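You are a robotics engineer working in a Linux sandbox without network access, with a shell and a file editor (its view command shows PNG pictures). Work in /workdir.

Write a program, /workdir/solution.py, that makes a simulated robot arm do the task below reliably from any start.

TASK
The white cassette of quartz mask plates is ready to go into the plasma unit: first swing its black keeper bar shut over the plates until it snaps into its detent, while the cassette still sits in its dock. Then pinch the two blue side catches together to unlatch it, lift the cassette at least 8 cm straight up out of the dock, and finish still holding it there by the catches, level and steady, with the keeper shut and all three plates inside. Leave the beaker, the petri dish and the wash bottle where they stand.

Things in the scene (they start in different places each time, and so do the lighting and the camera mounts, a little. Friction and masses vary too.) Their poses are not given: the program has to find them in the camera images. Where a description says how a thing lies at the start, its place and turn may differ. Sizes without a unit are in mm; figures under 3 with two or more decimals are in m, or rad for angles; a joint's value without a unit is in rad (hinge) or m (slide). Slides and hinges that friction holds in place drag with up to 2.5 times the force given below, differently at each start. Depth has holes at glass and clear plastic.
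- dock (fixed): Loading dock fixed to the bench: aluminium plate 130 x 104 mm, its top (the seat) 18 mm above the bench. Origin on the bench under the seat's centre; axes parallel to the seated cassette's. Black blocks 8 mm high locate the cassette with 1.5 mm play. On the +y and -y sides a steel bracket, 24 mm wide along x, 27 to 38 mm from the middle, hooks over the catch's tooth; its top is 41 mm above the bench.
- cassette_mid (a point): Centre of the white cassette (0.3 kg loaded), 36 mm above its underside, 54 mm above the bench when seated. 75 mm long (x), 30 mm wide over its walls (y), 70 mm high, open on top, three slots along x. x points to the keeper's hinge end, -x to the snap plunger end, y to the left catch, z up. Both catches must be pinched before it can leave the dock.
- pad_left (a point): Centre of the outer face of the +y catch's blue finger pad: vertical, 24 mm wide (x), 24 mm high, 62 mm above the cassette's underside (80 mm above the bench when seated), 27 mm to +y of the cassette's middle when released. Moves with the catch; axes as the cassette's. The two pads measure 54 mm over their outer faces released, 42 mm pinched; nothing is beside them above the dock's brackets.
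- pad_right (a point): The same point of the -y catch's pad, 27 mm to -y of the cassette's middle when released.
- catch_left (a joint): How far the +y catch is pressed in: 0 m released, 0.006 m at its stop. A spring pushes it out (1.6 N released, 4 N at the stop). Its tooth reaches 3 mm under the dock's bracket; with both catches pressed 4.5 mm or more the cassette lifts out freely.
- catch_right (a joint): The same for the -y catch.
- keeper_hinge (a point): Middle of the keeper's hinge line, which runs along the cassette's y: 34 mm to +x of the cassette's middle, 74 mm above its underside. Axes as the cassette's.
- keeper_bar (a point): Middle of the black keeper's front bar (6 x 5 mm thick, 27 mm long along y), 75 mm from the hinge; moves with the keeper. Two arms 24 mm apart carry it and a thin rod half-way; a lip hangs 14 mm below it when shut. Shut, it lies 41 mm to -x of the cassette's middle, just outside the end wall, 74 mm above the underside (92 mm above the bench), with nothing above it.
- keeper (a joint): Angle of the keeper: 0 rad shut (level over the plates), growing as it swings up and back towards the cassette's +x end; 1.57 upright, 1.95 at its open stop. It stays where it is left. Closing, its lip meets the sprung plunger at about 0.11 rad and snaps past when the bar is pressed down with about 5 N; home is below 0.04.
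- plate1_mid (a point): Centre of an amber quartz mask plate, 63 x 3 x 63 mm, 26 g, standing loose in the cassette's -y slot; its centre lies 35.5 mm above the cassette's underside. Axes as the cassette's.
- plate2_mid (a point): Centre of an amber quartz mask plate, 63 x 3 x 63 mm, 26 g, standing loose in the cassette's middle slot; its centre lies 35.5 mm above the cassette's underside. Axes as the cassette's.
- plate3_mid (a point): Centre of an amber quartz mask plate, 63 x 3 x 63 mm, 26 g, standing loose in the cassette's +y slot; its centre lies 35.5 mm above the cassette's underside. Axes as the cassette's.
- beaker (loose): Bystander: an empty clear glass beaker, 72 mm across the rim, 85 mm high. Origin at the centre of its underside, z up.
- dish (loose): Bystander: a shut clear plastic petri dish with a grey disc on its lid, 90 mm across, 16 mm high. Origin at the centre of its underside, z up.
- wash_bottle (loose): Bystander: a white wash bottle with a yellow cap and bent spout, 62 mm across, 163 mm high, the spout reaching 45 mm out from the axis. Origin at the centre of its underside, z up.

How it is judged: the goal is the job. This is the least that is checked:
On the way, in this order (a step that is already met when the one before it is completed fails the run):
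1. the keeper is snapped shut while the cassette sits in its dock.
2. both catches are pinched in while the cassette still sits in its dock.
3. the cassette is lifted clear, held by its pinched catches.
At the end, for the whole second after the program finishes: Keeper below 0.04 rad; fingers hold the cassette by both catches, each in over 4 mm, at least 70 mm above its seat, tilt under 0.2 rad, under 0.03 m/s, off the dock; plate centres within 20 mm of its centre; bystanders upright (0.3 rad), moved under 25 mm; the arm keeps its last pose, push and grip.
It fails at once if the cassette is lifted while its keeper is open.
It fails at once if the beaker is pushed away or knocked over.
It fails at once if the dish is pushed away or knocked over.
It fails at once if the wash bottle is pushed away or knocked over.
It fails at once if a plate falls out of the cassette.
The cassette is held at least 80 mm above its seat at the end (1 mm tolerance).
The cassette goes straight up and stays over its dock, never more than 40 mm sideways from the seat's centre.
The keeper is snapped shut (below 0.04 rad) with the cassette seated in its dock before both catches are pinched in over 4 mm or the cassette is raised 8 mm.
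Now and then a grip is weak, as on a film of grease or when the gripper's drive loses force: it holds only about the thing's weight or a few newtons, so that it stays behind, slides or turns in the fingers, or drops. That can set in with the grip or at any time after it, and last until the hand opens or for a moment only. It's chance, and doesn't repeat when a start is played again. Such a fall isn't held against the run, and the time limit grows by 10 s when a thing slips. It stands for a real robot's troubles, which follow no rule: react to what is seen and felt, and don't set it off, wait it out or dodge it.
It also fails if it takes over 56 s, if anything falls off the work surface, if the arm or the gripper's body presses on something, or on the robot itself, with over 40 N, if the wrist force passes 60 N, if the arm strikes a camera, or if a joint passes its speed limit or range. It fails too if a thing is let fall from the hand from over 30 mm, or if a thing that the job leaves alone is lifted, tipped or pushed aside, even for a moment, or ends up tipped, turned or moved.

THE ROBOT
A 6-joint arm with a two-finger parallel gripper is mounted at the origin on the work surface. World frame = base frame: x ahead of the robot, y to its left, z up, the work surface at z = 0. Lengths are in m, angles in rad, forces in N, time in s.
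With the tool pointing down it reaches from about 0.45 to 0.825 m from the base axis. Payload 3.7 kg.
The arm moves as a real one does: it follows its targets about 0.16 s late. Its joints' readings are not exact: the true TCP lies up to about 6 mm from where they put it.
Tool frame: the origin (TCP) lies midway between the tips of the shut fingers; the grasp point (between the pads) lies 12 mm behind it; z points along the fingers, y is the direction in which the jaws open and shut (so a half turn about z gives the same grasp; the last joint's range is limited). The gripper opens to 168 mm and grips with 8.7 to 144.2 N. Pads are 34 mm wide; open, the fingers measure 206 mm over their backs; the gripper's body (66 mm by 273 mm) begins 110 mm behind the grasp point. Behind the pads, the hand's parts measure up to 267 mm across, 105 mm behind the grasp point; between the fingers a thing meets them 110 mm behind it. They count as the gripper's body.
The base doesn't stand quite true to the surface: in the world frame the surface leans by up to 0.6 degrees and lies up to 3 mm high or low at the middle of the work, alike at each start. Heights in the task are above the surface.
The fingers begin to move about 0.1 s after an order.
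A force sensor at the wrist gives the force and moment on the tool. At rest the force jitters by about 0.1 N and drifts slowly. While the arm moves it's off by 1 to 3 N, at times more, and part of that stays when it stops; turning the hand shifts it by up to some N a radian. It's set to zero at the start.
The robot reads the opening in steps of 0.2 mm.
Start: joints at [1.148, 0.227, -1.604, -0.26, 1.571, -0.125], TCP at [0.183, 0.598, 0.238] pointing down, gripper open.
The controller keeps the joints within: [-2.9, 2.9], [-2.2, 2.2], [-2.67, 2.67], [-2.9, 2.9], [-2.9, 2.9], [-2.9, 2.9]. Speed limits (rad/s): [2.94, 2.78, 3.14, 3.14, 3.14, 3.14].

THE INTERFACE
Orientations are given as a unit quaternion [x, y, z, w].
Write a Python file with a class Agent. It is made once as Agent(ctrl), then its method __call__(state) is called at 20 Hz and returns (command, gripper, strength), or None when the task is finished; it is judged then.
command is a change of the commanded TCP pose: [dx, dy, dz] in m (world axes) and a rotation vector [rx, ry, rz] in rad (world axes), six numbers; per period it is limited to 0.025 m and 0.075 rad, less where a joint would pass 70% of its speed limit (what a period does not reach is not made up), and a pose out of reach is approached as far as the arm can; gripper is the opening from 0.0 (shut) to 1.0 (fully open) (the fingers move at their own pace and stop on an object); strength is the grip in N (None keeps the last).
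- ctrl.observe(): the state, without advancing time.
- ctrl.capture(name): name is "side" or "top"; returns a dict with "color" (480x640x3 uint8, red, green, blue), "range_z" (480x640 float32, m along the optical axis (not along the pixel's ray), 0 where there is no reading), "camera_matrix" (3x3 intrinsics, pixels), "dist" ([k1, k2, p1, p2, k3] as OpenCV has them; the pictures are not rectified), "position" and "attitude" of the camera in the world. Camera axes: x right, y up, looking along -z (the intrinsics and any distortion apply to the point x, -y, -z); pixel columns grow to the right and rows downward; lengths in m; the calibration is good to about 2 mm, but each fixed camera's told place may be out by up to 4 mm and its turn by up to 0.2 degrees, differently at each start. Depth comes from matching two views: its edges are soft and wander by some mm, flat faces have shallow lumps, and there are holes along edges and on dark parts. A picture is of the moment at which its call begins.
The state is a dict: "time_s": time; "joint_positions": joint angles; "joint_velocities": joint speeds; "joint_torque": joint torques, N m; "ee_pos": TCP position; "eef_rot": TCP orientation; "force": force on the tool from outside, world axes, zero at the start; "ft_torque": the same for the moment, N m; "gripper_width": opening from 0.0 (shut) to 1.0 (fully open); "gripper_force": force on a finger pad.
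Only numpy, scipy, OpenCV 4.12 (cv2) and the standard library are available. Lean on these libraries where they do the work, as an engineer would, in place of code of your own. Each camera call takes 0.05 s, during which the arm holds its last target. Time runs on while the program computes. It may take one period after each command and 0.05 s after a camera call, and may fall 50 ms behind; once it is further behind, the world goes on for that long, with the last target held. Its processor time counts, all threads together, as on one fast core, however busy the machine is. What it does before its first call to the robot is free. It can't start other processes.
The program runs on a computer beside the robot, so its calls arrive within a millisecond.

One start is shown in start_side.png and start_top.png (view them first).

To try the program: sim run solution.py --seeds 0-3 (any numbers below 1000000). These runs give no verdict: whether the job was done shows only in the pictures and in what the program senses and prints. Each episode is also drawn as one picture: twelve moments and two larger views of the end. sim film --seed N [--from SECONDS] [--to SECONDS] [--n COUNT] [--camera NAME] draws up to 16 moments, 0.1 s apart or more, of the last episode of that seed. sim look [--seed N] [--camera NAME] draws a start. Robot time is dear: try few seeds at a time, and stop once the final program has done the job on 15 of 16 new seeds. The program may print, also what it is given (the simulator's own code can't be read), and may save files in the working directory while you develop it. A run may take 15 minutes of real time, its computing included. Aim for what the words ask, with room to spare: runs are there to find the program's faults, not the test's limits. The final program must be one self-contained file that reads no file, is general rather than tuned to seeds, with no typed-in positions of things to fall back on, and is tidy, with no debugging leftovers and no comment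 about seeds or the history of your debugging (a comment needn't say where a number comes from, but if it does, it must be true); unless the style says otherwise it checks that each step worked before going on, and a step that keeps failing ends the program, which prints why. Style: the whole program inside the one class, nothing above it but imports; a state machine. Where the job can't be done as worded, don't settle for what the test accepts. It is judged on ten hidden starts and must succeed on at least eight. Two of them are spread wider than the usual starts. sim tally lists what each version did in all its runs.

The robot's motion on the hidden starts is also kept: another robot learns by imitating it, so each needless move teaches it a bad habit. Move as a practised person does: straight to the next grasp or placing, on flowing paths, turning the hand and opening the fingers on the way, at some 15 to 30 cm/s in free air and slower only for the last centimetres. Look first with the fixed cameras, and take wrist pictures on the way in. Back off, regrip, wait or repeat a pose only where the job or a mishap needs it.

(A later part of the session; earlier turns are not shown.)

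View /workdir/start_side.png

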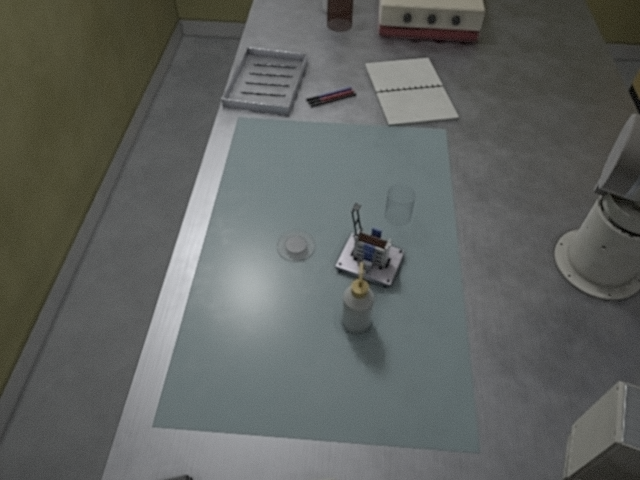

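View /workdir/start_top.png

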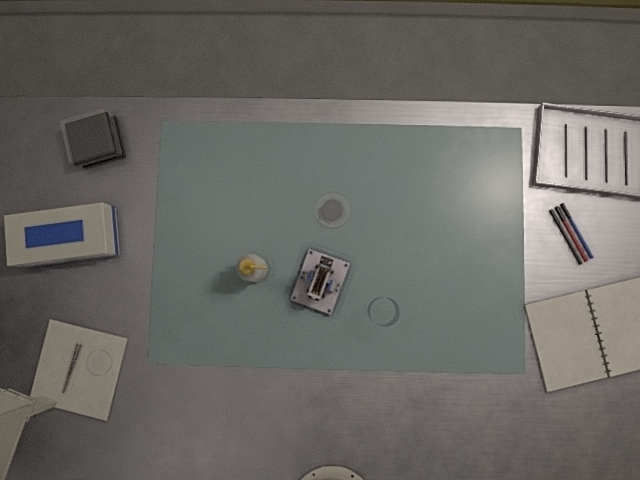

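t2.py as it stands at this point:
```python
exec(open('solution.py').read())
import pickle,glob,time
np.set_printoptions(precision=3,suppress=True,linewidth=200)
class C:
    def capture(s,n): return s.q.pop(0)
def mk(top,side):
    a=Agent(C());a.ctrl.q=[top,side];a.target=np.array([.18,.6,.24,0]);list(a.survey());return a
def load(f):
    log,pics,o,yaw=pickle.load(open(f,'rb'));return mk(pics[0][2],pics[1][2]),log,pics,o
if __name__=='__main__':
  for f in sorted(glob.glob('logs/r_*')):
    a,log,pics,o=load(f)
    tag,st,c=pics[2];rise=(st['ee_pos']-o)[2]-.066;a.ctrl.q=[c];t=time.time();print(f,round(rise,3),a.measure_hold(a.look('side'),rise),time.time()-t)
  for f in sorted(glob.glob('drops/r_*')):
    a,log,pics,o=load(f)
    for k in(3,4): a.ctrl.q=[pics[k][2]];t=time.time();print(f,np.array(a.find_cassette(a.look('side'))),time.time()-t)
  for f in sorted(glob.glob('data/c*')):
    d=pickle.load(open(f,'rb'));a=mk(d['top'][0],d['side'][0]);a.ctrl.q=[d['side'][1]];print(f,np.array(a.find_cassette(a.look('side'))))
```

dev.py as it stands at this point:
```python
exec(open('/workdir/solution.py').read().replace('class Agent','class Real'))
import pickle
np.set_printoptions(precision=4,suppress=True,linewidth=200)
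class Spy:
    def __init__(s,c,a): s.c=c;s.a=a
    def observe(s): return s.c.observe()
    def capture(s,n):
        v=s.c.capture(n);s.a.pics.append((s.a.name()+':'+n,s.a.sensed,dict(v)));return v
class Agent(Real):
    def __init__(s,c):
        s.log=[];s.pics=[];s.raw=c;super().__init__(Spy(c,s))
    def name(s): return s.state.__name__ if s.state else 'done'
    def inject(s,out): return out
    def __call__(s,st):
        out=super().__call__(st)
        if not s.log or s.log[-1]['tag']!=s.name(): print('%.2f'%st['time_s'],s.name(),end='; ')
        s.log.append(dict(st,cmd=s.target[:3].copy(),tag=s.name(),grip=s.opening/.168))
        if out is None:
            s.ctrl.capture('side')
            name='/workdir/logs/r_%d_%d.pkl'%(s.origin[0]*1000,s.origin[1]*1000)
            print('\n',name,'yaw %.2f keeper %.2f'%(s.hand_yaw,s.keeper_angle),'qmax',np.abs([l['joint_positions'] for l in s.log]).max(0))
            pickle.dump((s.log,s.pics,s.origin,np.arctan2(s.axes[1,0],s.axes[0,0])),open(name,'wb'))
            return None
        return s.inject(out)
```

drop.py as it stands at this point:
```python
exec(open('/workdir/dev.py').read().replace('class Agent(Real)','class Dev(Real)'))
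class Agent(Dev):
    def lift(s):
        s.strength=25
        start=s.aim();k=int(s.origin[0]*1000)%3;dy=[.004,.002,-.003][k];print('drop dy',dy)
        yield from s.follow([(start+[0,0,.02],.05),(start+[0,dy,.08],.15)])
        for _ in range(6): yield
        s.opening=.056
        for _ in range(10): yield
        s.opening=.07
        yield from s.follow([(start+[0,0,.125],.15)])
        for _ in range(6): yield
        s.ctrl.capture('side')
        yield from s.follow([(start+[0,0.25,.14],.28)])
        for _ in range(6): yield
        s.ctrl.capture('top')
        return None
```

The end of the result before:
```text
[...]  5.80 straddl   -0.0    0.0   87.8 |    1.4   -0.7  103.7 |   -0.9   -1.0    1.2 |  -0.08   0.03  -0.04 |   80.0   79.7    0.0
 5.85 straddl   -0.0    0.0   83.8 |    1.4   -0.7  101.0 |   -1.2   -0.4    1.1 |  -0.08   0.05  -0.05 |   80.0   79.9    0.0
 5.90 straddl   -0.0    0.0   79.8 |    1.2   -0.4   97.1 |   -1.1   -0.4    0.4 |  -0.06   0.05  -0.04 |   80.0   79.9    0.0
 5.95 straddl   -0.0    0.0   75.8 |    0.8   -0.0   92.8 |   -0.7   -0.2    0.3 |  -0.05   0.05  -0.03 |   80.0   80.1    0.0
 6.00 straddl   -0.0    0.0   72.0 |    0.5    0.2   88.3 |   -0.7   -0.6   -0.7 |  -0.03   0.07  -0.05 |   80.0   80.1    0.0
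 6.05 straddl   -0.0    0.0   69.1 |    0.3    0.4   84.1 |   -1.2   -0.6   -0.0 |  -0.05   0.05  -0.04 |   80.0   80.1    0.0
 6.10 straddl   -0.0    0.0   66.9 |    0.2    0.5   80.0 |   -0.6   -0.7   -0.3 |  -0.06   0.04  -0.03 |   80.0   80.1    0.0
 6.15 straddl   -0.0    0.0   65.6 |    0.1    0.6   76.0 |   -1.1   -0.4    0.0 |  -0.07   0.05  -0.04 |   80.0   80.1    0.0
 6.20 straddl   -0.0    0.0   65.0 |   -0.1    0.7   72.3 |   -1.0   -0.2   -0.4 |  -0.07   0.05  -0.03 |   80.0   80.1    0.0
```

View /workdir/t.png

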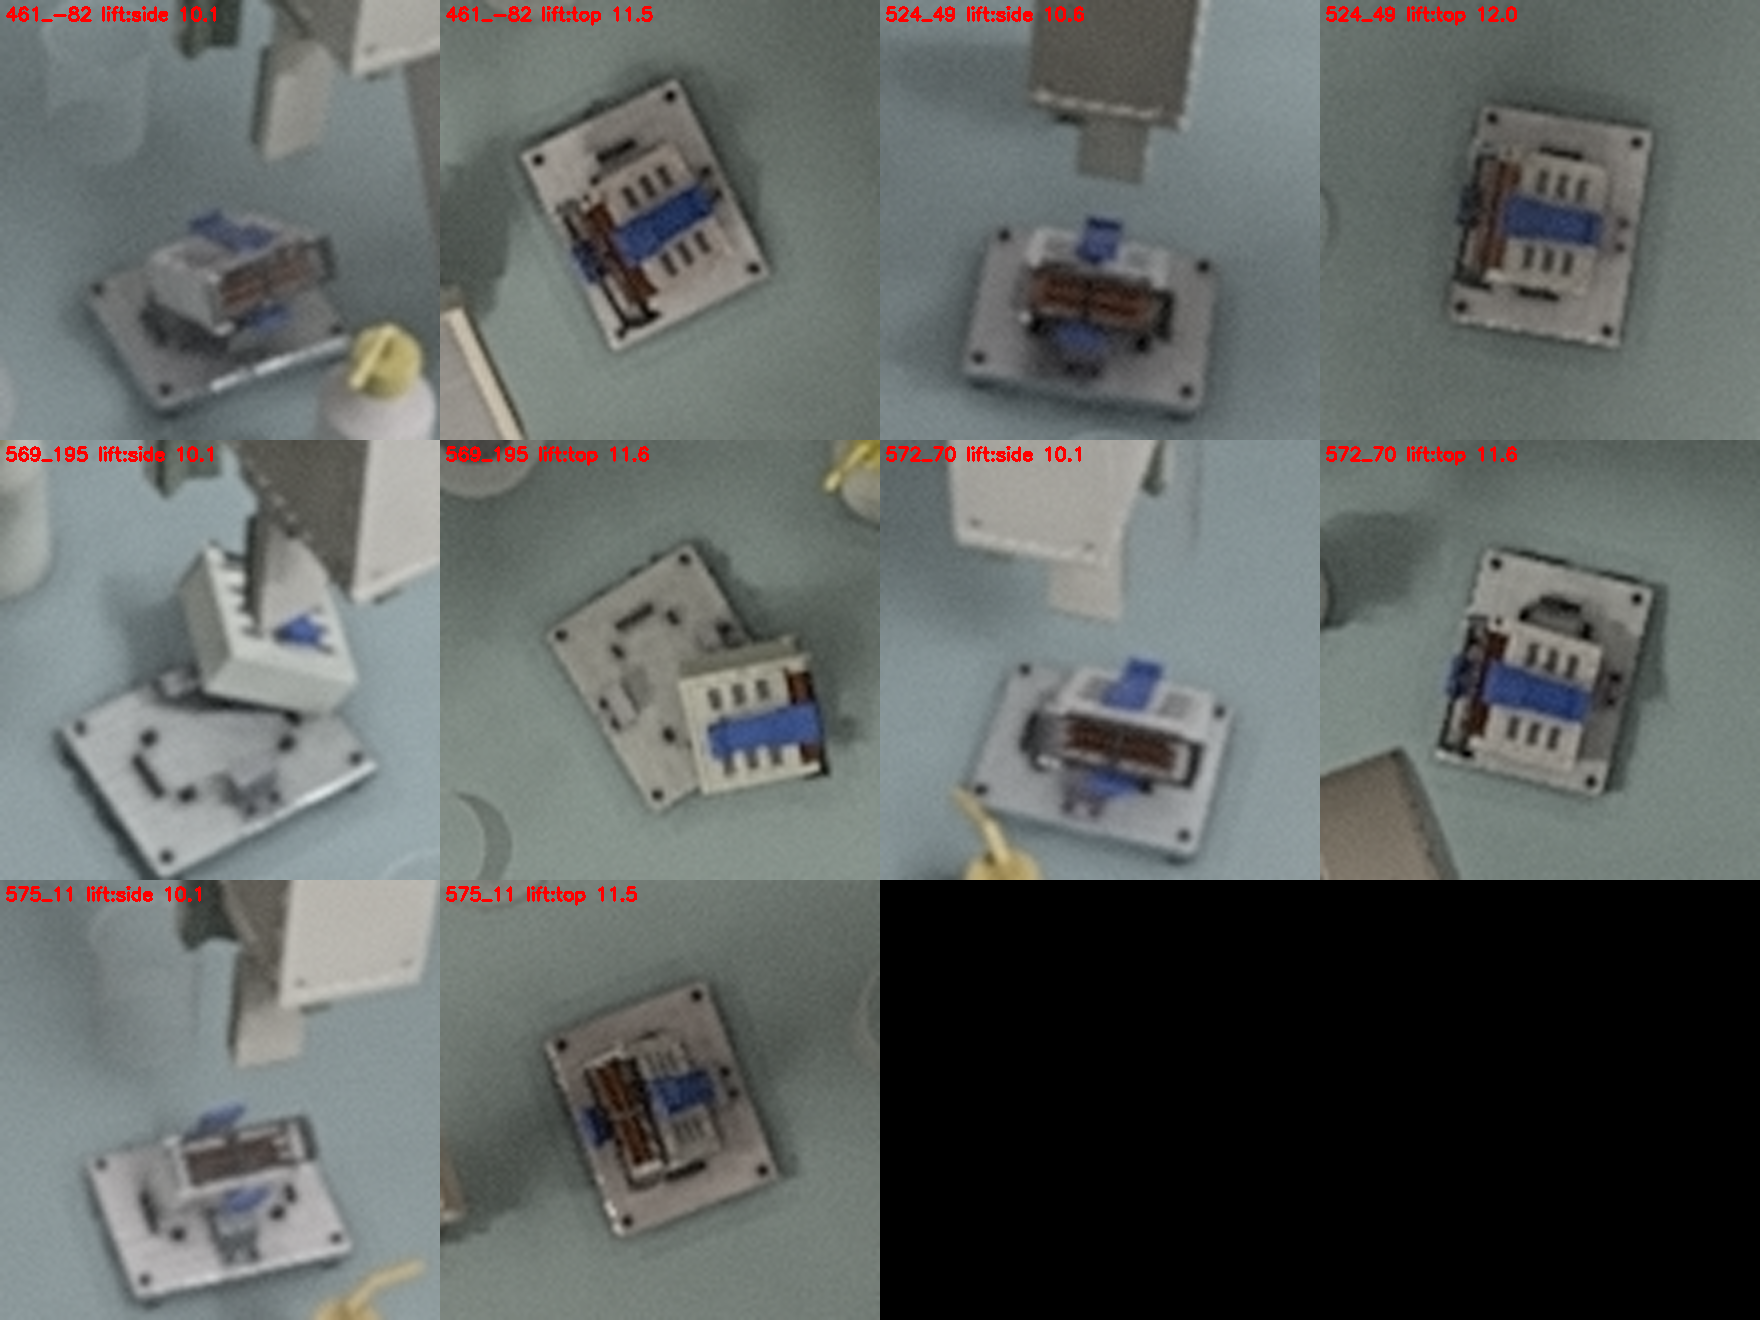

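```bash
cd /workdir; mkdir -p drops2; mv logs/* drops2/; cat > solution.py <<'E'
import cv2
import numpy as np
from scipy import ndimage
from scipy.spatial.distance import cdist
from scipy.spatial.transform import Rotation


class Agent:
    """Shuts the cassette's keeper, pinches its catches and lifts it out of the dock.

    A state machine: each state is a generator that yields once per control period and
    returns the next state, or None to end the program.

        the job:          survey -> swing -> snap -> straddle -> pinch -> lift -> inspect
        keeper not shut:  withdraw -> survey
        grip not good:    set_down -> relocate -> straddle -> pinch -> reseat -> lift
        cassette toppled: relocate -> stand_up -> relocate

    Places are in the dock's frame (x to the hinge, z up from the bench) unless said otherwise.
    A lean is an angle from upright towards +y.
    """

    PERIOD = 0.05
    MAX_RETRIES = 3

    # The dock and the seated cassette.
    SEAT = 0.018
    PLATE = np.array([0.130, 0.104])
    SCREWS = np.array([0.057 + 0.044j, 0.057 - 0.044j, -0.057 + 0.044j, -0.057 - 0.044j])
    BRACKET_TOP = 0.041
    HINGE = np.array([0.034, 0.0, 0.092])
    KEEPER_LENGTH = 0.075
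    KEEPER_TOP = 0.094
    SNAP_ANGLE = 0.11
    WALL_Y = 0.015
    CATCH_Z = 0.063
    PAD_Z = 0.080
    PADS_RELEASED = 0.054
    PADS_PINCHED = 0.042

    # The arm and its hand.
    REACH = (0.36, 0.83)
    STROKE = 0.168
    FINGER_HALF = np.array([0.017, 0.019])
    BODY_HALF = np.array([0.033, 0.137])
    BODY_START = 0.117
    WRIST_LEVER = 0.27
    LIGHT_GRIP = 9.0
    FIRM_GRIP = 25.0
    GRIP_OPENING = 0.034  # Fingers that lose the pads stop short of the walls and the keeper.

    # Where the fingertips go.
    TRAVEL_Z = 0.205
    SWING_RADIUS = 0.058  # On the keeper's arms, short of the bar, whose edge can hook a fingertip.
    GRASP_Z = 0.065
    LIFT = 0.105

    def __init__(self, ctrl):
        cv2.setNumThreads(1)
        self.ctrl = ctrl
        self.state = self.survey
        self.steps = self.state()
        self.retries = {}
        self.rays = {}
        self.axes = np.eye(3)
        self.target = None  # The commanded tool: x, y, z and yaw in the world, and its lean.
        self.lookout = None
        self.opening = self.STROKE
        self.strength = self.LIGHT_GRIP
        self.grasp = np.array([0.0, 0.0, self.GRASP_Z])
        self.foot_y = None  # Where the cassette's underside is after a slip.

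    def __call__(self, sensed):
        self.sensed = sensed
        if self.target is None:
            self.attitude = Rotation.from_quat(sensed["eef_rot"])
            tool_x = self.attitude.apply([1, 0, 0])
            self.target = np.r_[sensed["ee_pos"], np.arctan2(tool_x[1], tool_x[0]), 0.0]
        position = self.target[:3].copy()
        while self.state:
            try:
                next(self.steps)
            except StopIteration as end:
                self.state = end.value
                self.steps = self.state and self.state()
                continue
            yaw, lean = self.target[3:]
            attitude = Rotation.from_rotvec(-lean * self.axes[:, 0]) * Rotation.from_euler("xz", [np.pi, yaw])
            turn = (attitude * self.attitude.inv()).as_rotvec()
            self.attitude = attitude
            return np.r_[self.target[:3] - position, turn], self.opening / self.STROKE, self.strength
        return None

    def retry(self, remedy, reason):
        """The state that mends a failed step, or None once it has been needed too often."""
        self.retries[remedy] = self.retries.get(remedy, 0) + 1
        if self.retries[remedy] > self.MAX_RETRIES:
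            return self.give_up(reason)
        print(f"Trying again: {reason}.")
        return remedy

    @staticmethod
    def give_up(reason):
        print(f"Giving up: {reason}.")

    # ---------------------------------------------------------------- the job

    def survey(self):
        """Find the dock, its hinge end and the keeper's angle with both cameras."""
        top, side = self.look("top"), self.look("side")
        yield
        for view in (top, side):
            view["bench"] = self.fit_bench(view["points"])
        centre, yaw, match = self.find_plate(top, np.array([0.6, 0.0]), 0.5, 0.005, np.arange(24) * np.pi / 24)
        if match < 0.5:
            return self.retry(self.survey, "no dock with a cassette is in sight")
        centre, yaw, _ = self.find_plate(top, centre, 0.11, 0.0025, yaw + np.linspace(-0.1, 0.1, 7))
        top["origin"], yaw = self.fit_screws(top, centre, yaw, 0.06)
        centre, _, _ = self.find_plate(side, centre, 0.11, 0.0025, [yaw])
        side["origin"], _ = self.fit_screws(side, centre, yaw, 0.0)
        if np.linalg.norm(top["origin"] - side["origin"]) > 0.025:
            return self.retry(self.survey, "the cameras disagree about the dock's place")
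        high = np.vstack([v["points"][v["points"][:, 2] > v["origin"][2] + 0.1] - v["origin"] for v in (top, side)])
        reach = np.hypot(high[:, 0], high[:, 1])
        yaws = (yaw, yaw + np.pi) if self.lookout is None else (self.dock_yaw,)
        self.dock_yaw, self.keeper_angle = self.find_keeper(side, high[reach < 0.08], yaws)

        self.seen_origin = {"top": top["origin"], "side": side["origin"]}
        self.origin = (top["origin"] + side["origin"]) / 2
        self.axes = Rotation.from_euler("z", self.dock_yaw).as_matrix()
        self.tall_neighbours = high[(reach > 0.085) & (reach < 0.35)] @ self.axes
        self.hand_yaw = self.easiest_yaw(self.dock_yaw)
        self.lookout = self.aim()
        return self.swing

    def swing(self):
        """Come down behind the keeper with shut fingers and stroke it over until its lip meets the plunger."""
        self.opening = 0.0
        angles = np.linspace(np.pi / 2, 0.31, 8)
        pivot = self.HINGE + [self.FINGER_HALF[0], 0, 0]
        arc = pivot + self.SWING_RADIUS * np.c_[-np.cos(angles), np.zeros_like(angles), np.sin(angles)]
        first = np.count_nonzero(angles[1:] > max(self.keeper_angle, 0.5) + 0.2)
        x, y = self.entry_point()
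        legs = [((x, y, self.TRAVEL_Z), 0.28), ((x, y, arc[first, 2]), 0.16)]
        legs += list(zip(arc, np.linspace(0.13, 0.06, len(arc))))[first + 1:]
        legs += [((pivot[0] - self.SWING_RADIUS, 0, self.KEEPER_TOP - 0.008), 0.014)]

        def nearly_shut():
            return self.tcp()[2] < self.KEEPER_TOP + 0.02

        if not (yield from self.follow(legs, until=lambda: self.tip_force() > (2.0 if nearly_shut() else 10.0))):
            return self.retry(self.withdraw, "the fingers did not meet the keeper")
        if not nearly_shut():
            return self.retry(self.withdraw, "the fingers were blocked on the way")
        return self.snap

    def snap(self):
        """Press the keeper through its detent: the force must rise, fall away and rise again at the stop."""
        lip = self.tcp()[2]
        home = lip - 0.8 * self.SNAP_ANGLE * self.SWING_RADIUS
        peak, gave_way = 0.0, False
        while self.aim()[2] > home - 0.006:
            force = self.tip_force()
            peak = max(peak, force)
            gave_way |= force < 0.5 * peak
            snapped = gave_way and force > max(2.0, 0.5 * peak) and self.tcp()[2] < lip - 0.0025
            already_shut = self.keeper_angle == 0 and force > 20.0
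            if snapped or already_shut:
                self.origin[2] += self.tcp()[2] - self.KEEPER_TOP
                return self.straddle
            if force > 20.0:
                break
            self.target[2] -= self.PERIOD * (0.010 if self.aim()[2] > home else 0.005)
            yield
        return self.retry(self.withdraw, "the keeper was not felt to snap home")

    def straddle(self):
        """Open the fingers above the cassette and lower them on either side of the catches."""
        above = np.r_[self.grasp[:2], self.KEEPER_TOP + 0.012]
        if self.foot_y is None:
            opening, approach = 0.080, [((self.aim()[0], 0, above[2] - 0.002), 0.06), (above, 0.018)]
        else:
            opening, approach = 0.092, [(above + [0, 0, 0.03], 0.18)]

        def blocked():
            if self.aim()[2] > self.KEEPER_TOP + 0.002:
                self.opening = opening
            return self.width() > self.PADS_RELEASED and self.tip_force() > 5.0

        if (yield from self.follow(approach + [(self.grasp, 0.075)], until=blocked)):
            return self.retry(self.relocate, "a finger came down on the cassette")
        return self.pinch

    def pinch(self):
        """Close gently on the catches, moving the hand sideways to where the cassette is felt to be."""
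        self.strength = self.LIGHT_GRIP
        slipped = self.foot_y is not None
        righting = self.foot_y - self.grasp[1] if slipped else 0.0
        touched, rest = False, self.side_force()
        for _ in range(int(3.0 / self.PERIOD)):
            push = self.side_force() - rest
            if self.width() < self.PADS_PINCHED + 0.0005 and abs(push) < 4.0:
                self.opening = self.GRIP_OPENING
                return self.reseat if slipped else self.lift
            shift = np.clip(righting, -0.001, 0.001)
            righting -= shift
            if touched:
                shift += self.PERIOD * np.clip(0.003 * (push - np.clip(push, -2.5, 2.5)), -0.012, 0.012)
            elif self.tip_force() > 0.2:
                touched = True
                if not slipped:
                    shift = np.sign(push) * max(self.width() - self.PADS_RELEASED, 0) / 2
            else:
                rest += push
            self.target[:3] += shift * self.axes[:, 1]
            self.opening = max(self.opening - 0.04 * self.PERIOD, self.GRIP_OPENING)
            yield
        return self.retry(self.relocate, "the catches would not go in")

    def lift(self):
        """Grip firmly and rise straight up, slowly while the teeth pass the brackets."""
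        self.strength = self.FIRM_GRIP
        self.grasp = self.aim()
        yield
        yield

        def trouble():
            return not self.holding() or self.sensed["force"][2] < -20.0

        legs = [(self.grasp + [0, 0, 0.02], 0.05), (self.grasp + [0, 0, self.LIFT], 0.15)]
        if (yield from self.follow(legs, until=trouble)) or (yield from self.settle(until=trouble)):
            return self.retry(self.set_down, "the cassette snagged" if self.holding() else "the grip gave way")
        return self.inspect

    def inspect(self):
        """See that the cassette came up with the hand and hangs level."""
        sag, tilt = self.measure_hold(self.look("side"))
        yield
        if not self.holding():
            return self.retry(self.set_down, "the grip gave way")
        if sag > 0.010 or abs(tilt) > 0.15:
            return self.retry(self.set_down, "the cassette has slid or turned in the fingers")
        print("The cassette is lifted by its catches with the keeper shut.")
        return None

    # ---------------------------------------------------------------- mishaps

    def withdraw(self):
        """Leave the keeper and clear the cameras' view."""
        self.halt()
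        yield from self.follow([((*self.tcp()[:2], self.TRAVEL_Z), 0.2), (self.lookout, 0.28)])
        yield from self.settle()
        return self.survey

    def set_down(self):
        """Lower whatever is still between the fingers until the dock takes its weight."""
        def empty():
            return self.tip_force() < 0.2

        self.halt()
        near = self.grasp + [0, 0, 0.035]
        if self.tcp()[2] > near[2]:
            yield from self.follow([(near, 0.2)], until=empty)
        self.strength = self.LIGHT_GRIP
        yield from self.follow([(self.grasp, 0.04)], until=lambda: empty() or self.sensed["force"][2] > 6.0)
        return self.relocate

    def relocate(self):
        """Let go, rise out of the side camera's way and see how the cassette now stands."""
        self.halt()
        yield from self.release(0.075)
        yield from self.follow([((*self.aim()[:2], self.TRAVEL_Z - 0.015), 0.2)])
        yield from self.settle()
        found = self.find_cassette(self.look("side"))
        yield
        if found is None or abs(found[1]) > 0.3:
            return self.retry(self.stand_up, "the cassette has toppled")
        (x, y, z), lean = found
        self.grasp = np.array([x, y + (self.PAD_Z - z) * np.tan(lean), self.GRASP_Z + 0.012])
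        self.foot_y = y + (self.BRACKET_TOP - z) * np.tan(lean)
        return self.straddle

    def reseat(self):
        """With its teeth drawn in and held lightly, slide a perched cassette down into the dock."""
        yield from self.follow([((*self.aim()[:2], self.GRASP_Z), 0.03)])
        yield from self.settle()
        return self.lift

    def stand_up(self):
        """Take a cassette that leans on a bracket by its ends, and stand it on the dock again."""
        across = self.easiest_yaw(self.dock_yaw + np.pi / 2)
        aside = np.r_[self.lookout[:2] * min(1, 0.28 / np.linalg.norm(self.lookout[:2])), self.TRAVEL_Z]
        self.opening = 0.115
        yield from self.follow([((*self.aim()[:2], self.TRAVEL_Z), 0.2), (aside, 0.28, across)])
        yield from self.settle()
        found = self.find_cassette(self.look("top"))
        yield
        if found is None or abs(found[1]) > 1.2:
            return self.give_up("the cassette has fallen where the hand cannot stand it up")
        middle, lean = found
        pick, place = middle - [0.003, 0, 0.006], np.array([-0.003, 0, self.CATCH_Z + 0.005])
        before, room = self.roomiest_lean(pick, place, lean)
        after = before - lean
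        if room < 0.005:
            return self.give_up("there is no room to stand the toppled cassette up")

        entry = pick + 0.07 * self.upward(before)
        legs = [((*entry[:2], self.TRAVEL_Z), 0.28, across), (entry, 0.18, across, before), (pick, 0.07, across, before)]
        if (yield from self.follow(legs, until=lambda: self.tip_force() > 5.0)):
            yield from self.follow([(entry, 0.15, across, before), ((0, 0, self.TRAVEL_Z), 0.2, across)])
            return self.retry(self.stand_up, "a finger came down on the toppled cassette")
        self.opening = 0.06
        for _ in range(int(0.8 / self.PERIOD)):
            yield
        self.strength = self.FIRM_GRIP
        yield from self.follow([(pick + [0, 0, 0.035], 0.08, across, before), (place + [0, 0, 0.015], 0.05, across, after)])
        self.strength = self.LIGHT_GRIP
        yield from self.settle()
        carrying = self.sensed["force"][2]
        legs = [(place - [0, 0, 0.012], 0.025, across, after)]
        yield from self.follow(legs, until=lambda: self.sensed["force"][2] > carrying + 4.0)
        self.halt()
        yield from self.release(0.115)
        yield from self.follow([(self.aim() + 0.07 * self.upward(after), 0.15, across, after),
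                                ((0, 0, self.TRAVEL_Z - 0.015), 0.2, across), ((0, 0, self.TRAVEL_Z - 0.015), 0.2)])
        yield from self.settle()
        return self.relocate

    # ---------------------------------------------------------------- motion

    def follow(self, legs, until=lambda: False):
        """Move through (place, speed[, yaw[, lean]]) legs with rounded corners; True if `until` ended it."""
        def pose(place, _speed, yaw=self.hand_yaw, lean=0.0):
            return np.r_[self.origin + self.axes @ place, yaw, lean]

        poses = np.array([self.target] + [pose(*leg) for leg in legs])
        reach = np.hypot(poses[1:, :1], poses[1:, 1:2])
        poses[1:, :2] *= np.clip(reach, *self.REACH) / reach
        change = np.diff(poses, axis=0)
        moving = np.linalg.norm(change[:, :3], axis=1) / [leg[1] for leg in legs]
        turning = np.linalg.norm(change[:, 3:] / [1.2, 0.8], axis=1)
        times = np.r_[0, np.cumsum(np.maximum(moving, turning))]
        ticks = np.arange(-self.PERIOD, times[-1] + 3 * self.PERIOD, self.PERIOD)
        path = np.stack([np.interp(ticks, times, column) for column in poses.T], axis=1)
        for target in ndimage.uniform_filter1d(path, 5, axis=0, mode="nearest"):
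            if until():
                return True
            self.target = target
            yield
        return False

    def settle(self, until=lambda: False):
        """Let the arm catch up with its target; True if `until` ended it."""
        for _ in range(int(0.5 / self.PERIOD)):
            if until():
                return True
            if np.linalg.norm(self.tcp() - self.aim()) < 0.002 and abs(self.sensed["joint_velocities"]).max() < 0.02:
                break
            yield
        return False

    def halt(self):
        """Take back some of the way by which the target runs ahead of the arm."""
        self.target[:3] += np.clip(self.sensed["ee_pos"] - self.target[:3], -0.012, 0.012)

    def release(self, opening):
        """Open the fingers, and wait until they are nearly there."""
        self.opening = max(self.opening, opening)
        for _ in range(int(1.0 / self.PERIOD)):
            if self.width() > opening - 0.02:
                break
            yield

    def easiest_yaw(self, yaw):
        """Of `yaw` and its half turn, the one that keeps the last joint near its middle."""
        bearing = np.arctan2(self.origin[1], self.origin[0])
        return bearing + (yaw - bearing + np.pi / 2) % np.pi - np.pi / 2

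    @staticmethod
    def upward(lean):
        return np.array([0.0, np.sin(lean), np.cos(lean)])

    def entry_point(self):
        """Where the shut fingers come down behind the keeper, clear of it and of tall neighbours."""
        angle = max(self.keeper_angle, 0.5)
        radius = self.KEEPER_LENGTH if angle > np.pi / 2 else self.SWING_RADIUS
        touching = self.HINGE[0] - radius * np.cos(angle) + 0.003 + self.FINGER_HALF[0]
        gaps, sides = np.mgrid[0.004:0.016:7j, -0.016:0.016:9j].reshape(2, -1)
        places = np.c_[touching + gaps, sides]
        tall = self.tall_neighbours[self.tall_neighbours[:, 2] > 0.125, :2]
        room = np.linalg.norm(np.maximum(abs(places[:, None] - tall) - self.FINGER_HALF, 0), axis=2)
        return places[np.argmax(np.minimum(gaps, room.min(axis=1, initial=1.0)) - 0.1 * abs(sides))]

    def roomiest_lean(self, pick, place, lean):
        """The hand's lean at `pick` that leaves its body the most room there and at `place`, and that room."""
        def room(tip, tilt):
            points = self.tall_neighbours - tip
            gaps = np.c_[abs(points[:, 0]) - self.BODY_HALF[1],
                         abs(points @ self.upward(tilt + np.pi / 2)) - self.BODY_HALF[0] - 0.01,
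                         self.BODY_START - points @ self.upward(tilt)]
            lowest = tip[2] + self.BODY_START * np.cos(tilt) - self.BODY_HALF[0] * abs(np.sin(tilt))
            over_beaker = lowest - 0.085
            return np.linalg.norm(gaps.clip(0), axis=1).min(initial=over_beaker)

        options = [(start, min(room(pick, start), room(place, start - lean))) for start in lean * np.linspace(0, 1, 9)]
        return max(options, key=lambda option: option[1])

    # ---------------------------------------------------------------- touch

    def tcp(self):
        return (self.sensed["ee_pos"] - self.origin) @ self.axes

    def aim(self):
        return (self.target[:3] - self.origin) @ self.axes

    def width(self):
        return self.sensed["gripper_width"] * self.STROKE

    def tip_force(self):
        """Contact force on the two fingers together."""
        return 2 * self.sensed["gripper_force"]

    def side_force(self):
        """Force on the fingertips along the dock's y, from the wrist moment, which jitters less."""
        return self.sensed["ft_torque"] @ self.axes[:, 0] / self.WRIST_LEVER

    def holding(self):
        """Both catches are pressed in, with most of the ordered grip."""
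        pinched = self.GRIP_OPENING + 0.002 < self.width() < self.PADS_PINCHED + 0.002
        return pinched and self.sensed["gripper_force"] > 0.5 * self.strength

    # ---------------------------------------------------------------- sight

    def look(self, name):
        """Take a picture and add its world points near the bench and its log brightness."""
        view = dict(self.ctrl.capture(name), name=name)
        view["axes"] = Rotation.from_quat(view["attitude"]).as_matrix() * [1, -1, -1]
        depth = view["range_z"]
        if name not in self.rays:
            self.rays[name] = cv2.initInverseRectificationMap(
                view["camera_matrix"], view["dist"], np.eye(3), np.eye(3), depth.shape[::-1], cv2.CV_32FC2)[0]
        local = cv2.merge([self.rays[name][..., 0] * depth, self.rays[name][..., 1] * depth, depth])
        view["world"] = cv2.transform(local, np.c_[view["axes"], view["position"]])
        view["valid"] = (depth > 0) & (view["world"][..., 2] > -0.03) & (view["world"][..., 2] < 0.2)
        view["points"] = view["world"][view["valid"]]
        view["grey"] = np.log(cv2.cvtColor(view["color"], cv2.COLOR_RGB2GRAY) + np.float32(5))
        return view

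    @staticmethod
    def blueness(view):
        red, green, blue = cv2.split(np.log(cv2.GaussianBlur(view["color"], (0, 0), 1.0) + np.float32(5)))
        return blue - (red + green) / 2

    @staticmethod
    def sample(view, image, points):
        """The image's values where the world points appear in the view."""
        local = (points.reshape(-1, 3) - view["position"]) @ view["axes"]
        pixels = cv2.projectPoints(local, np.zeros(3), np.zeros(3), view["camera_matrix"], view["dist"])[0]
        values = ndimage.map_coordinates(image, pixels[:, 0, ::-1].T, order=1, mode="nearest")
        return values.reshape(points.shape[:-1])

    @staticmethod
    def fit_bench(points):
        """Coefficients of the bench's plane z = a x + b y + c."""
        points = points[::17]
        reach = np.hypot(points[:, 0], points[:, 1])
        points = points[(reach > 0.3) & (reach < 0.85) & (abs(points[:, 2]) < 0.025)]
        rows = np.c_[points[:, :2], np.ones(len(points))]
        keep = np.ones(len(points), bool)
        for band in (0.008, 0.005, 0.004, 0.004):
            plane = np.linalg.lstsq(rows[keep], points[keep, 2], rcond=None)[0]
            keep = abs(rows @ plane - points[:, 2]) < band
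        return plane

    def find_plate(self, view, centre, span, cell, yaws):
        """Match the dock's outline, with something tall on it, to a height map: centre, yaw, score."""
        corner, size = centre - span, int(2 * span / cell)
        points = view["points"]
        points = points[(abs(points[:, 0] - centre[0]) < span - cell) & (abs(points[:, 1] - centre[1]) < span - cell)]
        index = np.rint((points[:, :2] - corner) / cell).astype(int)
        height = np.full((size, size), np.nan, np.float32)
        height[index[:, 0], index[:, 1]] = points[:, 2] - points[:, :2] @ view["bench"][:2] - view["bench"][2]
        level = (abs(height - self.SEAT) < 0.008).astype(np.float32) - (height < self.SEAT / 2)
        loaded = cv2.blur((height > 0.055).astype(np.float32), (int(0.06 / cell),) * 2) > 0.05
        steps = cell * np.arange(-int(0.1 / cell), int(0.1 / cell) + 1)
        fits = []
        for yaw in yaws:
            local = (steps[:, None] + 1j * steps) * np.exp(-1j * yaw)
            outside = np.maximum(abs(local.real) - self.PLATE[0] / 2, abs(local.imag) - self.PLATE[1] / 2)
            kernel = -np.sign(outside) * (abs(outside) < 0.014)
            score = cv2.filter2D(level, -1, kernel / abs(kernel).sum()) * loaded
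            peak = np.unravel_index(np.argmax(score), score.shape)
            fits.append((score[peak], yaw, peak))
        score, yaw, peak = max(fits)
        return corner + cell * np.array(peak), yaw, score

    def fit_screws(self, view, centre, yaw, yaw_span):
        """Refine the dock's origin and yaw on the four dark screws in its corners."""
        grey = cv2.GaussianBlur(view["grey"], (0, 0), 0.7)
        ring = (abs(np.hypot(*np.mgrid[-3:4, -3:4]) - 2.5) < 0.45).astype(np.uint8)
        spots = cv2.GaussianBlur(np.maximum(cv2.erode(grey, ring) - grey, 0), (0, 0), 1.0)
        bench = view["bench"] @ [*centre, 1]
        pose = np.array([*centre, yaw])
        grid = np.mgrid[-1:1:9j, -1:1:9j, -1:1:9j].reshape(3, -1).T
        for scale in (1, 0.25):
            poses = pose + scale * grid * [0.007, 0.007, yaw_span]
            xy = poses[:, :1] + 1j * poses[:, 1:2] + np.exp(1j * poses[:, 2:]) * self.SCREWS
            screws = np.stack([xy.real, xy.imag, np.full(xy.shape, bench + self.SEAT)], axis=-1)
            pose = poses[np.argmax(np.sqrt(self.sample(view, spots, screws)).mean(axis=1))]
        return np.array([*pose[:2], bench]), pose[2]

    def find_keeper(self, side, high, yaws):
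        """Which of the yaws points to the hinge, and the keeper's angle (0 if it lies flat)."""
        if len(yaws) == 1 and np.count_nonzero(high[:, 2] > self.KEEPER_TOP + 0.016) < 5:
            return yaws[0], 0.0
        dark = cv2.GaussianBlur(cv2.morphologyEx(side["grey"], cv2.MORPH_BLACKHAT, np.ones((11, 11))), (0, 0), 0.7)
        arms = [(-r, y, 0) for r in np.linspace(0.015, 0.070, 12) for y in (-0.012, 0.012)]
        head = [(-self.KEEPER_LENGTH, y, z) for y in np.linspace(-0.009, 0.009, 4) for z in (0, -0.005, -0.010)]
        angles = np.arange(0.4, 1.96, 0.025)
        shapes = np.array([self.HINGE + Rotation.from_euler("y", angle).apply(arms + head) for angle in angles])
        fits = []
        for yaw in yaws:
            turned = shapes @ Rotation.from_euler("z", yaw).as_matrix().T
            explained = np.array([np.sum(cdist(high, shape).min(axis=1) < 0.008) for shape in turned])
            score = self.sample(side, dark, turned + side["origin"]).mean(axis=1) + explained / (len(high) + 10)
            fits.append((score.max(), yaw, angles[np.argmax(score)]))
        return max(fits)[1:]

    def measure_hold(self, view):
        """How far the held cassette has sunk, and its tilt about the pads; 0 for what the hand hides."""
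        origin = self.seen_origin[view["name"]]
        facing = np.sign((view["position"] - origin) @ self.axes[:, 1])
        underside = self.SEAT + self.tcp()[2] - self.grasp[2]
        x, z = np.mgrid[-0.04:0.04:41j, -0.04:0.04:81j]
        wall = np.stack([self.grasp[0] + x, np.full(x.shape, facing * self.WALL_Y), underside + z], axis=-1)
        wall = wall @ self.axes.T + origin

        solid = view["valid"] & (facing * (view["world"] - origin) @ self.axes[:, 1] > 0.003)
        filled = self.sample(view, solid.astype(np.float32), wall).mean(axis=0) > 0.45
        sag = -z[0, np.argmax(filled)] if filled.any() else 0.0

        blue = self.sample(view, self.blueness(view), wall) * (z < 0.025)
        if blue.max() < 0.15:
            return sag, 0.0
        foot = blue > 0.6 * blue.max()
        return sag, np.arctan2(x[foot].mean(), self.PAD_Z - self.SEAT - z[foot].mean())

    def find_cassette(self, view):
        """The middle of a loose cassette between its catches, and its lean; None if it is not on the dock."""
        origin = self.seen_origin[view["name"]]
        points = (view["points"] - origin) @ self.axes
        inside = (abs(points[:, :2]) < 0.07).all(axis=1) & (points[:, 2] > self.BRACKET_TOP) & (points[:, 2] < 0.125)
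        points, blue = points[inside], self.blueness(view)[view["valid"]][inside]
        is_blue = blue > max(0.5 * blue.max(initial=0), 0.08)
        wall, catch = points[~is_blue], points[is_blue]

        leans = np.linspace(-1.4, 1.4, 57)
        normals = np.array([self.upward(lean + np.pi / 2) for lean in leans])
        normals *= np.sign(normals @ ((view["position"] - origin) @ self.axes))[:, None]
        levels = np.arange(-0.05, 0.1, 0.001)
        counts = np.array([np.histogram(wall @ normal, levels)[0] for normal in normals], float)
        support = ndimage.gaussian_filter1d(counts, 2.0, axis=1)
        best, level = np.unravel_index(np.argmax(support), support.shape)
        normal, face = normals[best], levels[level]
        catch = catch[catch @ normal > face]
        print("cass", support.max(), len(catch), leans[best])
        if support.max() < 20 or len(catch) < 30:
            return None
        middle = catch.mean(axis=0)
        middle += normal * (face - self.WALL_Y - middle @ normal)
        return (middle, leans[best]) if np.hypot(*middle[:2]) < 0.04 else None
E
cat > t5.py <<'E'
from t2 import *
def mk(top,side):
    a=Agent(C());a.ctrl.q=[top,side];a.target=np.array([.18,.6,.24,0,0]);list(a.survey());return a
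def show(f,a,c,n):
    a.ctrl.q=[c];print(f,n,end=' ');r=a.find_cassette(a.look(n));print('      ',r)
    if r and abs(r[1])>.3 : print('         room',np.array(a.roomiest_lean(r[0]-[.003,0,.006],np.array([-.003,0,.068]),r[1])))
for f in sorted(glob.glob('drops2/*')):
    p=pickle.load(open(f,'rb'))[1];a=mk(p[0][2],p[1][2]);show(f,a,p[2][2],'side');show(f,a,p[3][2],'top')
for f in sorted(glob.glob('drops/*')):
    p=pickle.load(open(f,'rb'))[1];a=mk(p[0][2],p[1][2]);show(f,a,p[4][2],'side')
for f in sorted(glob.glob('data/c*'))[::2]:
    d=pickle.load(open(f,'rb'));a=mk(d['top'][0],d['side'][0]);show(f,a,d['side'][1],'side')
E
python t5.py
```

```text
drops2/r_461_-82.pkl side cass 41.26702866418488 108 1.1
       (array([-0.004,  0.009,  0.057]), np.float64(1.1))
         room [0.413 0.04 ]
drops2/r_461_-82.pkl top cass 56.01301479095534 163 1.0499999999999998
       (array([-0.004,  0.01 ,  0.059]), np.float64(1.0499999999999998))
         room [0.262 0.042]
drops2/r_524_49.pkl side cass 38.33197362627373 89 1.0
       (array([0.   , 0.018, 0.059]), np.float64(1.0))
         room [0.5   0.055]
drops2/r_524_49.pkl top cass 57.541620508233706 170 1.0
       (array([0.001, 0.013, 0.059]), np.float64(1.0))
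         room [0.5   0.055]
drops2/r_569_195.pkl side cass 38.703239238125995 32 -0.5
       None
drops2/r_569_195.pkl top cass 35.28414184101011 119 -1.4
       None
drops2/r_572_70.pkl side cass 47.13573368948609 73 1.15
       (array([-0.018,  0.012,  0.059]), np.float64(1.15))
         room [0.431 0.035]
drops2/r_572_70.pkl top cass 56.490679154710776 181 1.0499999999999998
       (array([-0.017,  0.013,  0.058]), np.float64(1.0499999999999998))
         room [0.262 0.042]
drops2/r_575_11.pkl side cass 22.940166799633047 50 0.3999999999999999
       (array([0.   , 0.017, 0.073]), np.float64(0.3999999999999999))
         room [0.2  0.09]
drops2/r_575_11.pkl top cass 42.45843897461705 83 0.5499999999999998
       (array([0.001, 0.011, 0.06 ]), np.float64(0.5499999999999998))
         room [0.137 0.077]
drops/r_435_36.pkl side cass 59.8200725345982 194 -0.050000000000000044
       (array([-0.001,  0.   ,  0.073]), np.float64(-0.050000000000000044))
drops/r_524_49.pkl side cass 68.75361175206132 238 -1.0
       (array([ 0.005, -0.011,  0.058]), np.float64(-1.0))
         room [-0.375  0.059]
drops/r_572_70.pkl side cass 80.58149179140182 230 -1.0
       (array([-0.003, -0.013,  0.061]), np.float64(-1.0))
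         room [-0.5    0.045]
drops/r_688_21.pkl side cass 69.94323820157263 246 -0.95
       (array([-0.005, -0.012,  0.06 ]), np.float64(-0.95))
         room [-0.356  0.061]
data/c000_510823.pkl side cass 37.153272769442395 138 0.0
       (array([-0.001,  0.002,  0.069]), np.float64(0.0))
data/c002_502760.pkl side cass 34.592773150278845 132 0.0
       (array([0.001, 0.   , 0.068]), np.float64(0.0))
data/c004_496724.pkl side cass 39.885740312892885 131 -0.10000000000000009
       (array([-0.001, -0.002,  0.066]), np.float64(-0.10000000000000009))
data/c006_485063.pkl side cass 39.378596926825125 152 0.0
       (array([-0.001,  0.   ,  0.069]), np.float64(0.0))
data/c008_523533.pkl side cass 34.28923162256315 136 -0.050000000000000044
       (array([0.   , 0.001, 0.067]), np.float64(-0.050000000000000044))
data/c010_518784.pkl side cass 36.47182660183381 133 -0.050000000000000044
       (array([ 0.001, -0.   ,  0.069]), np.float64(-0.050000000000000044))
data/c012_507422.pkl side cass 30.874001873734787 85 0.0
       (array([-0.   , -0.001,  0.065]), np.float64(0.0))
data/c014_518248.pkl side cass 38.87791634608776 132 0.0
       (array([0.001, 0.   , 0.069]), np.float64(0.0))
```

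```bash
cd /workdir; python - <<'E'
s=open('solution.py').read()
def rep(a,b):
    global s
    assert s.count(a)==1,a
    s=s.replace(a,b)
rep('''        print("cass", support.max(), len(catch), leans[best])\n''','')
rep("support.max() < 20","support.max() < 18")
rep("pick, place = middle - [0.003, 0, 0.006], np.array([-0.003, 0, self.CATCH_Z + 0.005])","pick, place = middle - [0.003, 0, 0], np.array([-0.003, 0, self.CATCH_Z + 0.011])")
rep("place - [0, 0, 0.012]","place - [0, 0, 0.015]")
rep("place + [0, 0, 0.015]","place + [0, 0, 0.018]")
rep("pick + [0, 0, 0.035]","pick + [0, 0, 0.03]")
open('solution.py','w').write(s)
d=open('dev.py').read()
d=d.replace("    def inject","""    def measure_hold(s,v):
        r=super().measure_hold(v);print('hold',np.array(r),end='; ');return r
    def find_cassette(s,v):
        r=super().find_cassette(v);print('found',r and (r[0],round(float(r[1]),2)),end='; ');return r
    def inject""")
open('dev.py','w').write(d)
E
cat > inj_t.py <<'E'
exec(open('/workdir/dev.py').read().replace('class Agent(Real)','class Dev(Real)'))
H,W,N=PARAMS
class Agent(Dev):
    on=None
    def inject(s,out):
        if s.on is None and s.name()=='lift' and s.tcp()[2]-s.grasp[2]>=H: s.on=N;print('INJECT',end='; ')
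        if s.on and s.opening<.06:
            s.on-=1;return out[0],W/.168,out[2]
        if s.on: s.on=0
        return out
E
mk(){ sed "s/PARAMS/$2/" inj_t.py > $1; }; mk injA.py "0.055,0.056,999"; mk injB.py "-1,0.053,999"; mk injD.py "0.012,0.056,999"
sim run injA.py --seeds 5,6 | grep -v drawn; sim run injB.py --seeds 0| grep -v drawn;  sim run injD.py --seeds 2| grep -v drawn; ls -t pics | head
```

```text
seed 5: ran (29.17 s, 0.28 s of it while the program computed)
  peaks (forces smoothed over 0.04 s; joint_speed as a share of its limit): {'wrist_N': 18.69, 'joint_speed': 0.38}
  printed:
    0.00 survey; 0.30 swing; 4.78 snap; 5.22 straddle; 6.47 pinch; 7.58 lift; INJECT; Trying again: the grip gave way.
    8.72 set_down; 8.88 relocate; found (array([ 0.0056, -0.0147,  0.0597]), -0.95); Trying again: the cassette has toppled.
    9.68 stand_up; found (array([ 0.0057, -0.013 ,  0.057 ]), -1.0); 21.98 relocate; found (array([-0.0006, -0.002 ,  0.0738]), 0.0); 22.32 straddle; 23.62 pinch; 25.02 reseat; 26.12 lift; hold [-0.027   0.0049]; 27.73 inspect; The cassette is lifted by its catches with the keeper shut.
    27.82 done; 
     /workdir/logs/r_572_70.pkl yaw -0.26 keeper 1.08 qmax [1.1479 0.49   2.1785 0.9758 2.0715 1.6797]
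seed 6: ran (33.18 s, 0.23 s of it while the program computed)
  peaks (forces smoothed over 0.04 s; joint_speed as a share of its limit): {'wrist_N': 15.59, 'joint_speed': 0.22}
  printed:
    0.00 survey; 0.22 swing; 5.18 snap; 5.88 straddle; 7.18 pinch; 8.28 lift; INJECT; Trying again: the grip gave way.
    9.43 set_down; 9.58 relocate; found (array([0.0036, 0.0052, 0.0747]), 0.15); 10.43 straddle; 11.73 pinch; Trying again: the catches would not go in.
    14.73 relocate; found (array([0.0036, 0.0033, 0.0752]), 0.15); 16.13 straddle; 17.43 pinch; Trying again: the catches would not go in.
    20.43 relocate; found (array([0.005 , 0.003 , 0.0764]), 0.25); 21.83 straddle; 23.13 pinch; Trying again: the catches would not go in.
    26.13 relocate; found (array([0.0056, 0.0018, 0.0743]), 0.2); 27.53 straddle; 28.83 pinch; Giving up: the catches would not go in.
    31.83 done; 
     /workdir/logs/r_524_49.pkl yaw -0.15 keeper 1.45 qmax [1.1479 0.244  2.1978 0.8745 1.5755 0.1251]
2 run
seed 0: ran (17.24 s, 0.24 s of it while the program computed)
  peaks (forces smoothed over 0.04 s; joint_speed as a share of its limit): {'wrist_N': 31.03, 'joint_speed': 0.26}
  printed:
    0.00 survey; 0.21 swing; 5.44 snap; 5.99 straddle; 7.29 pinch; 8.39 lift; INJECT; Trying again: the grip gave way.
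    8.54 set_down; 8.79 relocate; found (array([0.0002, 0.0006, 0.0681]), -0.05); 10.19 straddle; 11.49 pinch; 13.09 reseat; 14.19 lift; hold [0.001  0.0412]; 15.79 inspect; The cassette is lifted by its catches with the keeper shut.
    15.89 done; 
     /workdir/logs/r_467_-9.pkl yaw -0.58 keeper 1.65 qmax [1.1479 0.3245 2.391  0.9156 1.5708 0.4027]
1 run
seed 2: ran (37.6 s, 0.15 s of it while the program computed)
  peaks (forces smoothed over 0.04 s; joint_speed as a share of its limit): {'wrist_N': 30.98, 'joint_speed': 0.38}
  printed:
    0.00 survey; 0.20 swing; 4.95 snap; 5.40 straddle; 6.65 pinch; 7.75 lift; INJECT; Trying again: the grip gave way.
    8.50 set_down; 8.65 relocate; found (array([-0.0026, -0.0125,  0.0602]), -0.85); Trying again: the cassette has toppled.
    9.70 stand_up; found (array([-0.0008, -0.0112,  0.0578]), -0.85); 21.75 relocate; found (array([ 0.0015, -0.003 ,  0.0704]), -0.1); 22.10 straddle; 23.40 pinch; 24.85 reseat; 25.95 lift; hold [0.001  0.1938]; 27.50 inspect; Trying again: the cassette has slid or turned in the fingers.
    27.60 set_down; 29.30 relocate; found (array([ 0.0041, -0.0014,  0.0689]), -0.05); 30.80 straddle; 32.10 pinch; 33.50 reseat; 34.60 lift; hold [0.002  0.1327]; 36.15 inspect; The cassette is lifted by its catches with the keeper shut.
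    36.25 done; 
     /workdir/logs/r_606_-21.pkl yaw -0.49 keeper 1.23 qmax [1.1479 0.602  2.0906 0.99   1.8878 1.4517]
1 run
film_54_2.png
film_53_0.png
film_52_6.png
film_52_5.png
film_50_103.png
film_50_9.png
film_50_6.png
film_50_5.png
film_50_1.png
film_45_111.png
```

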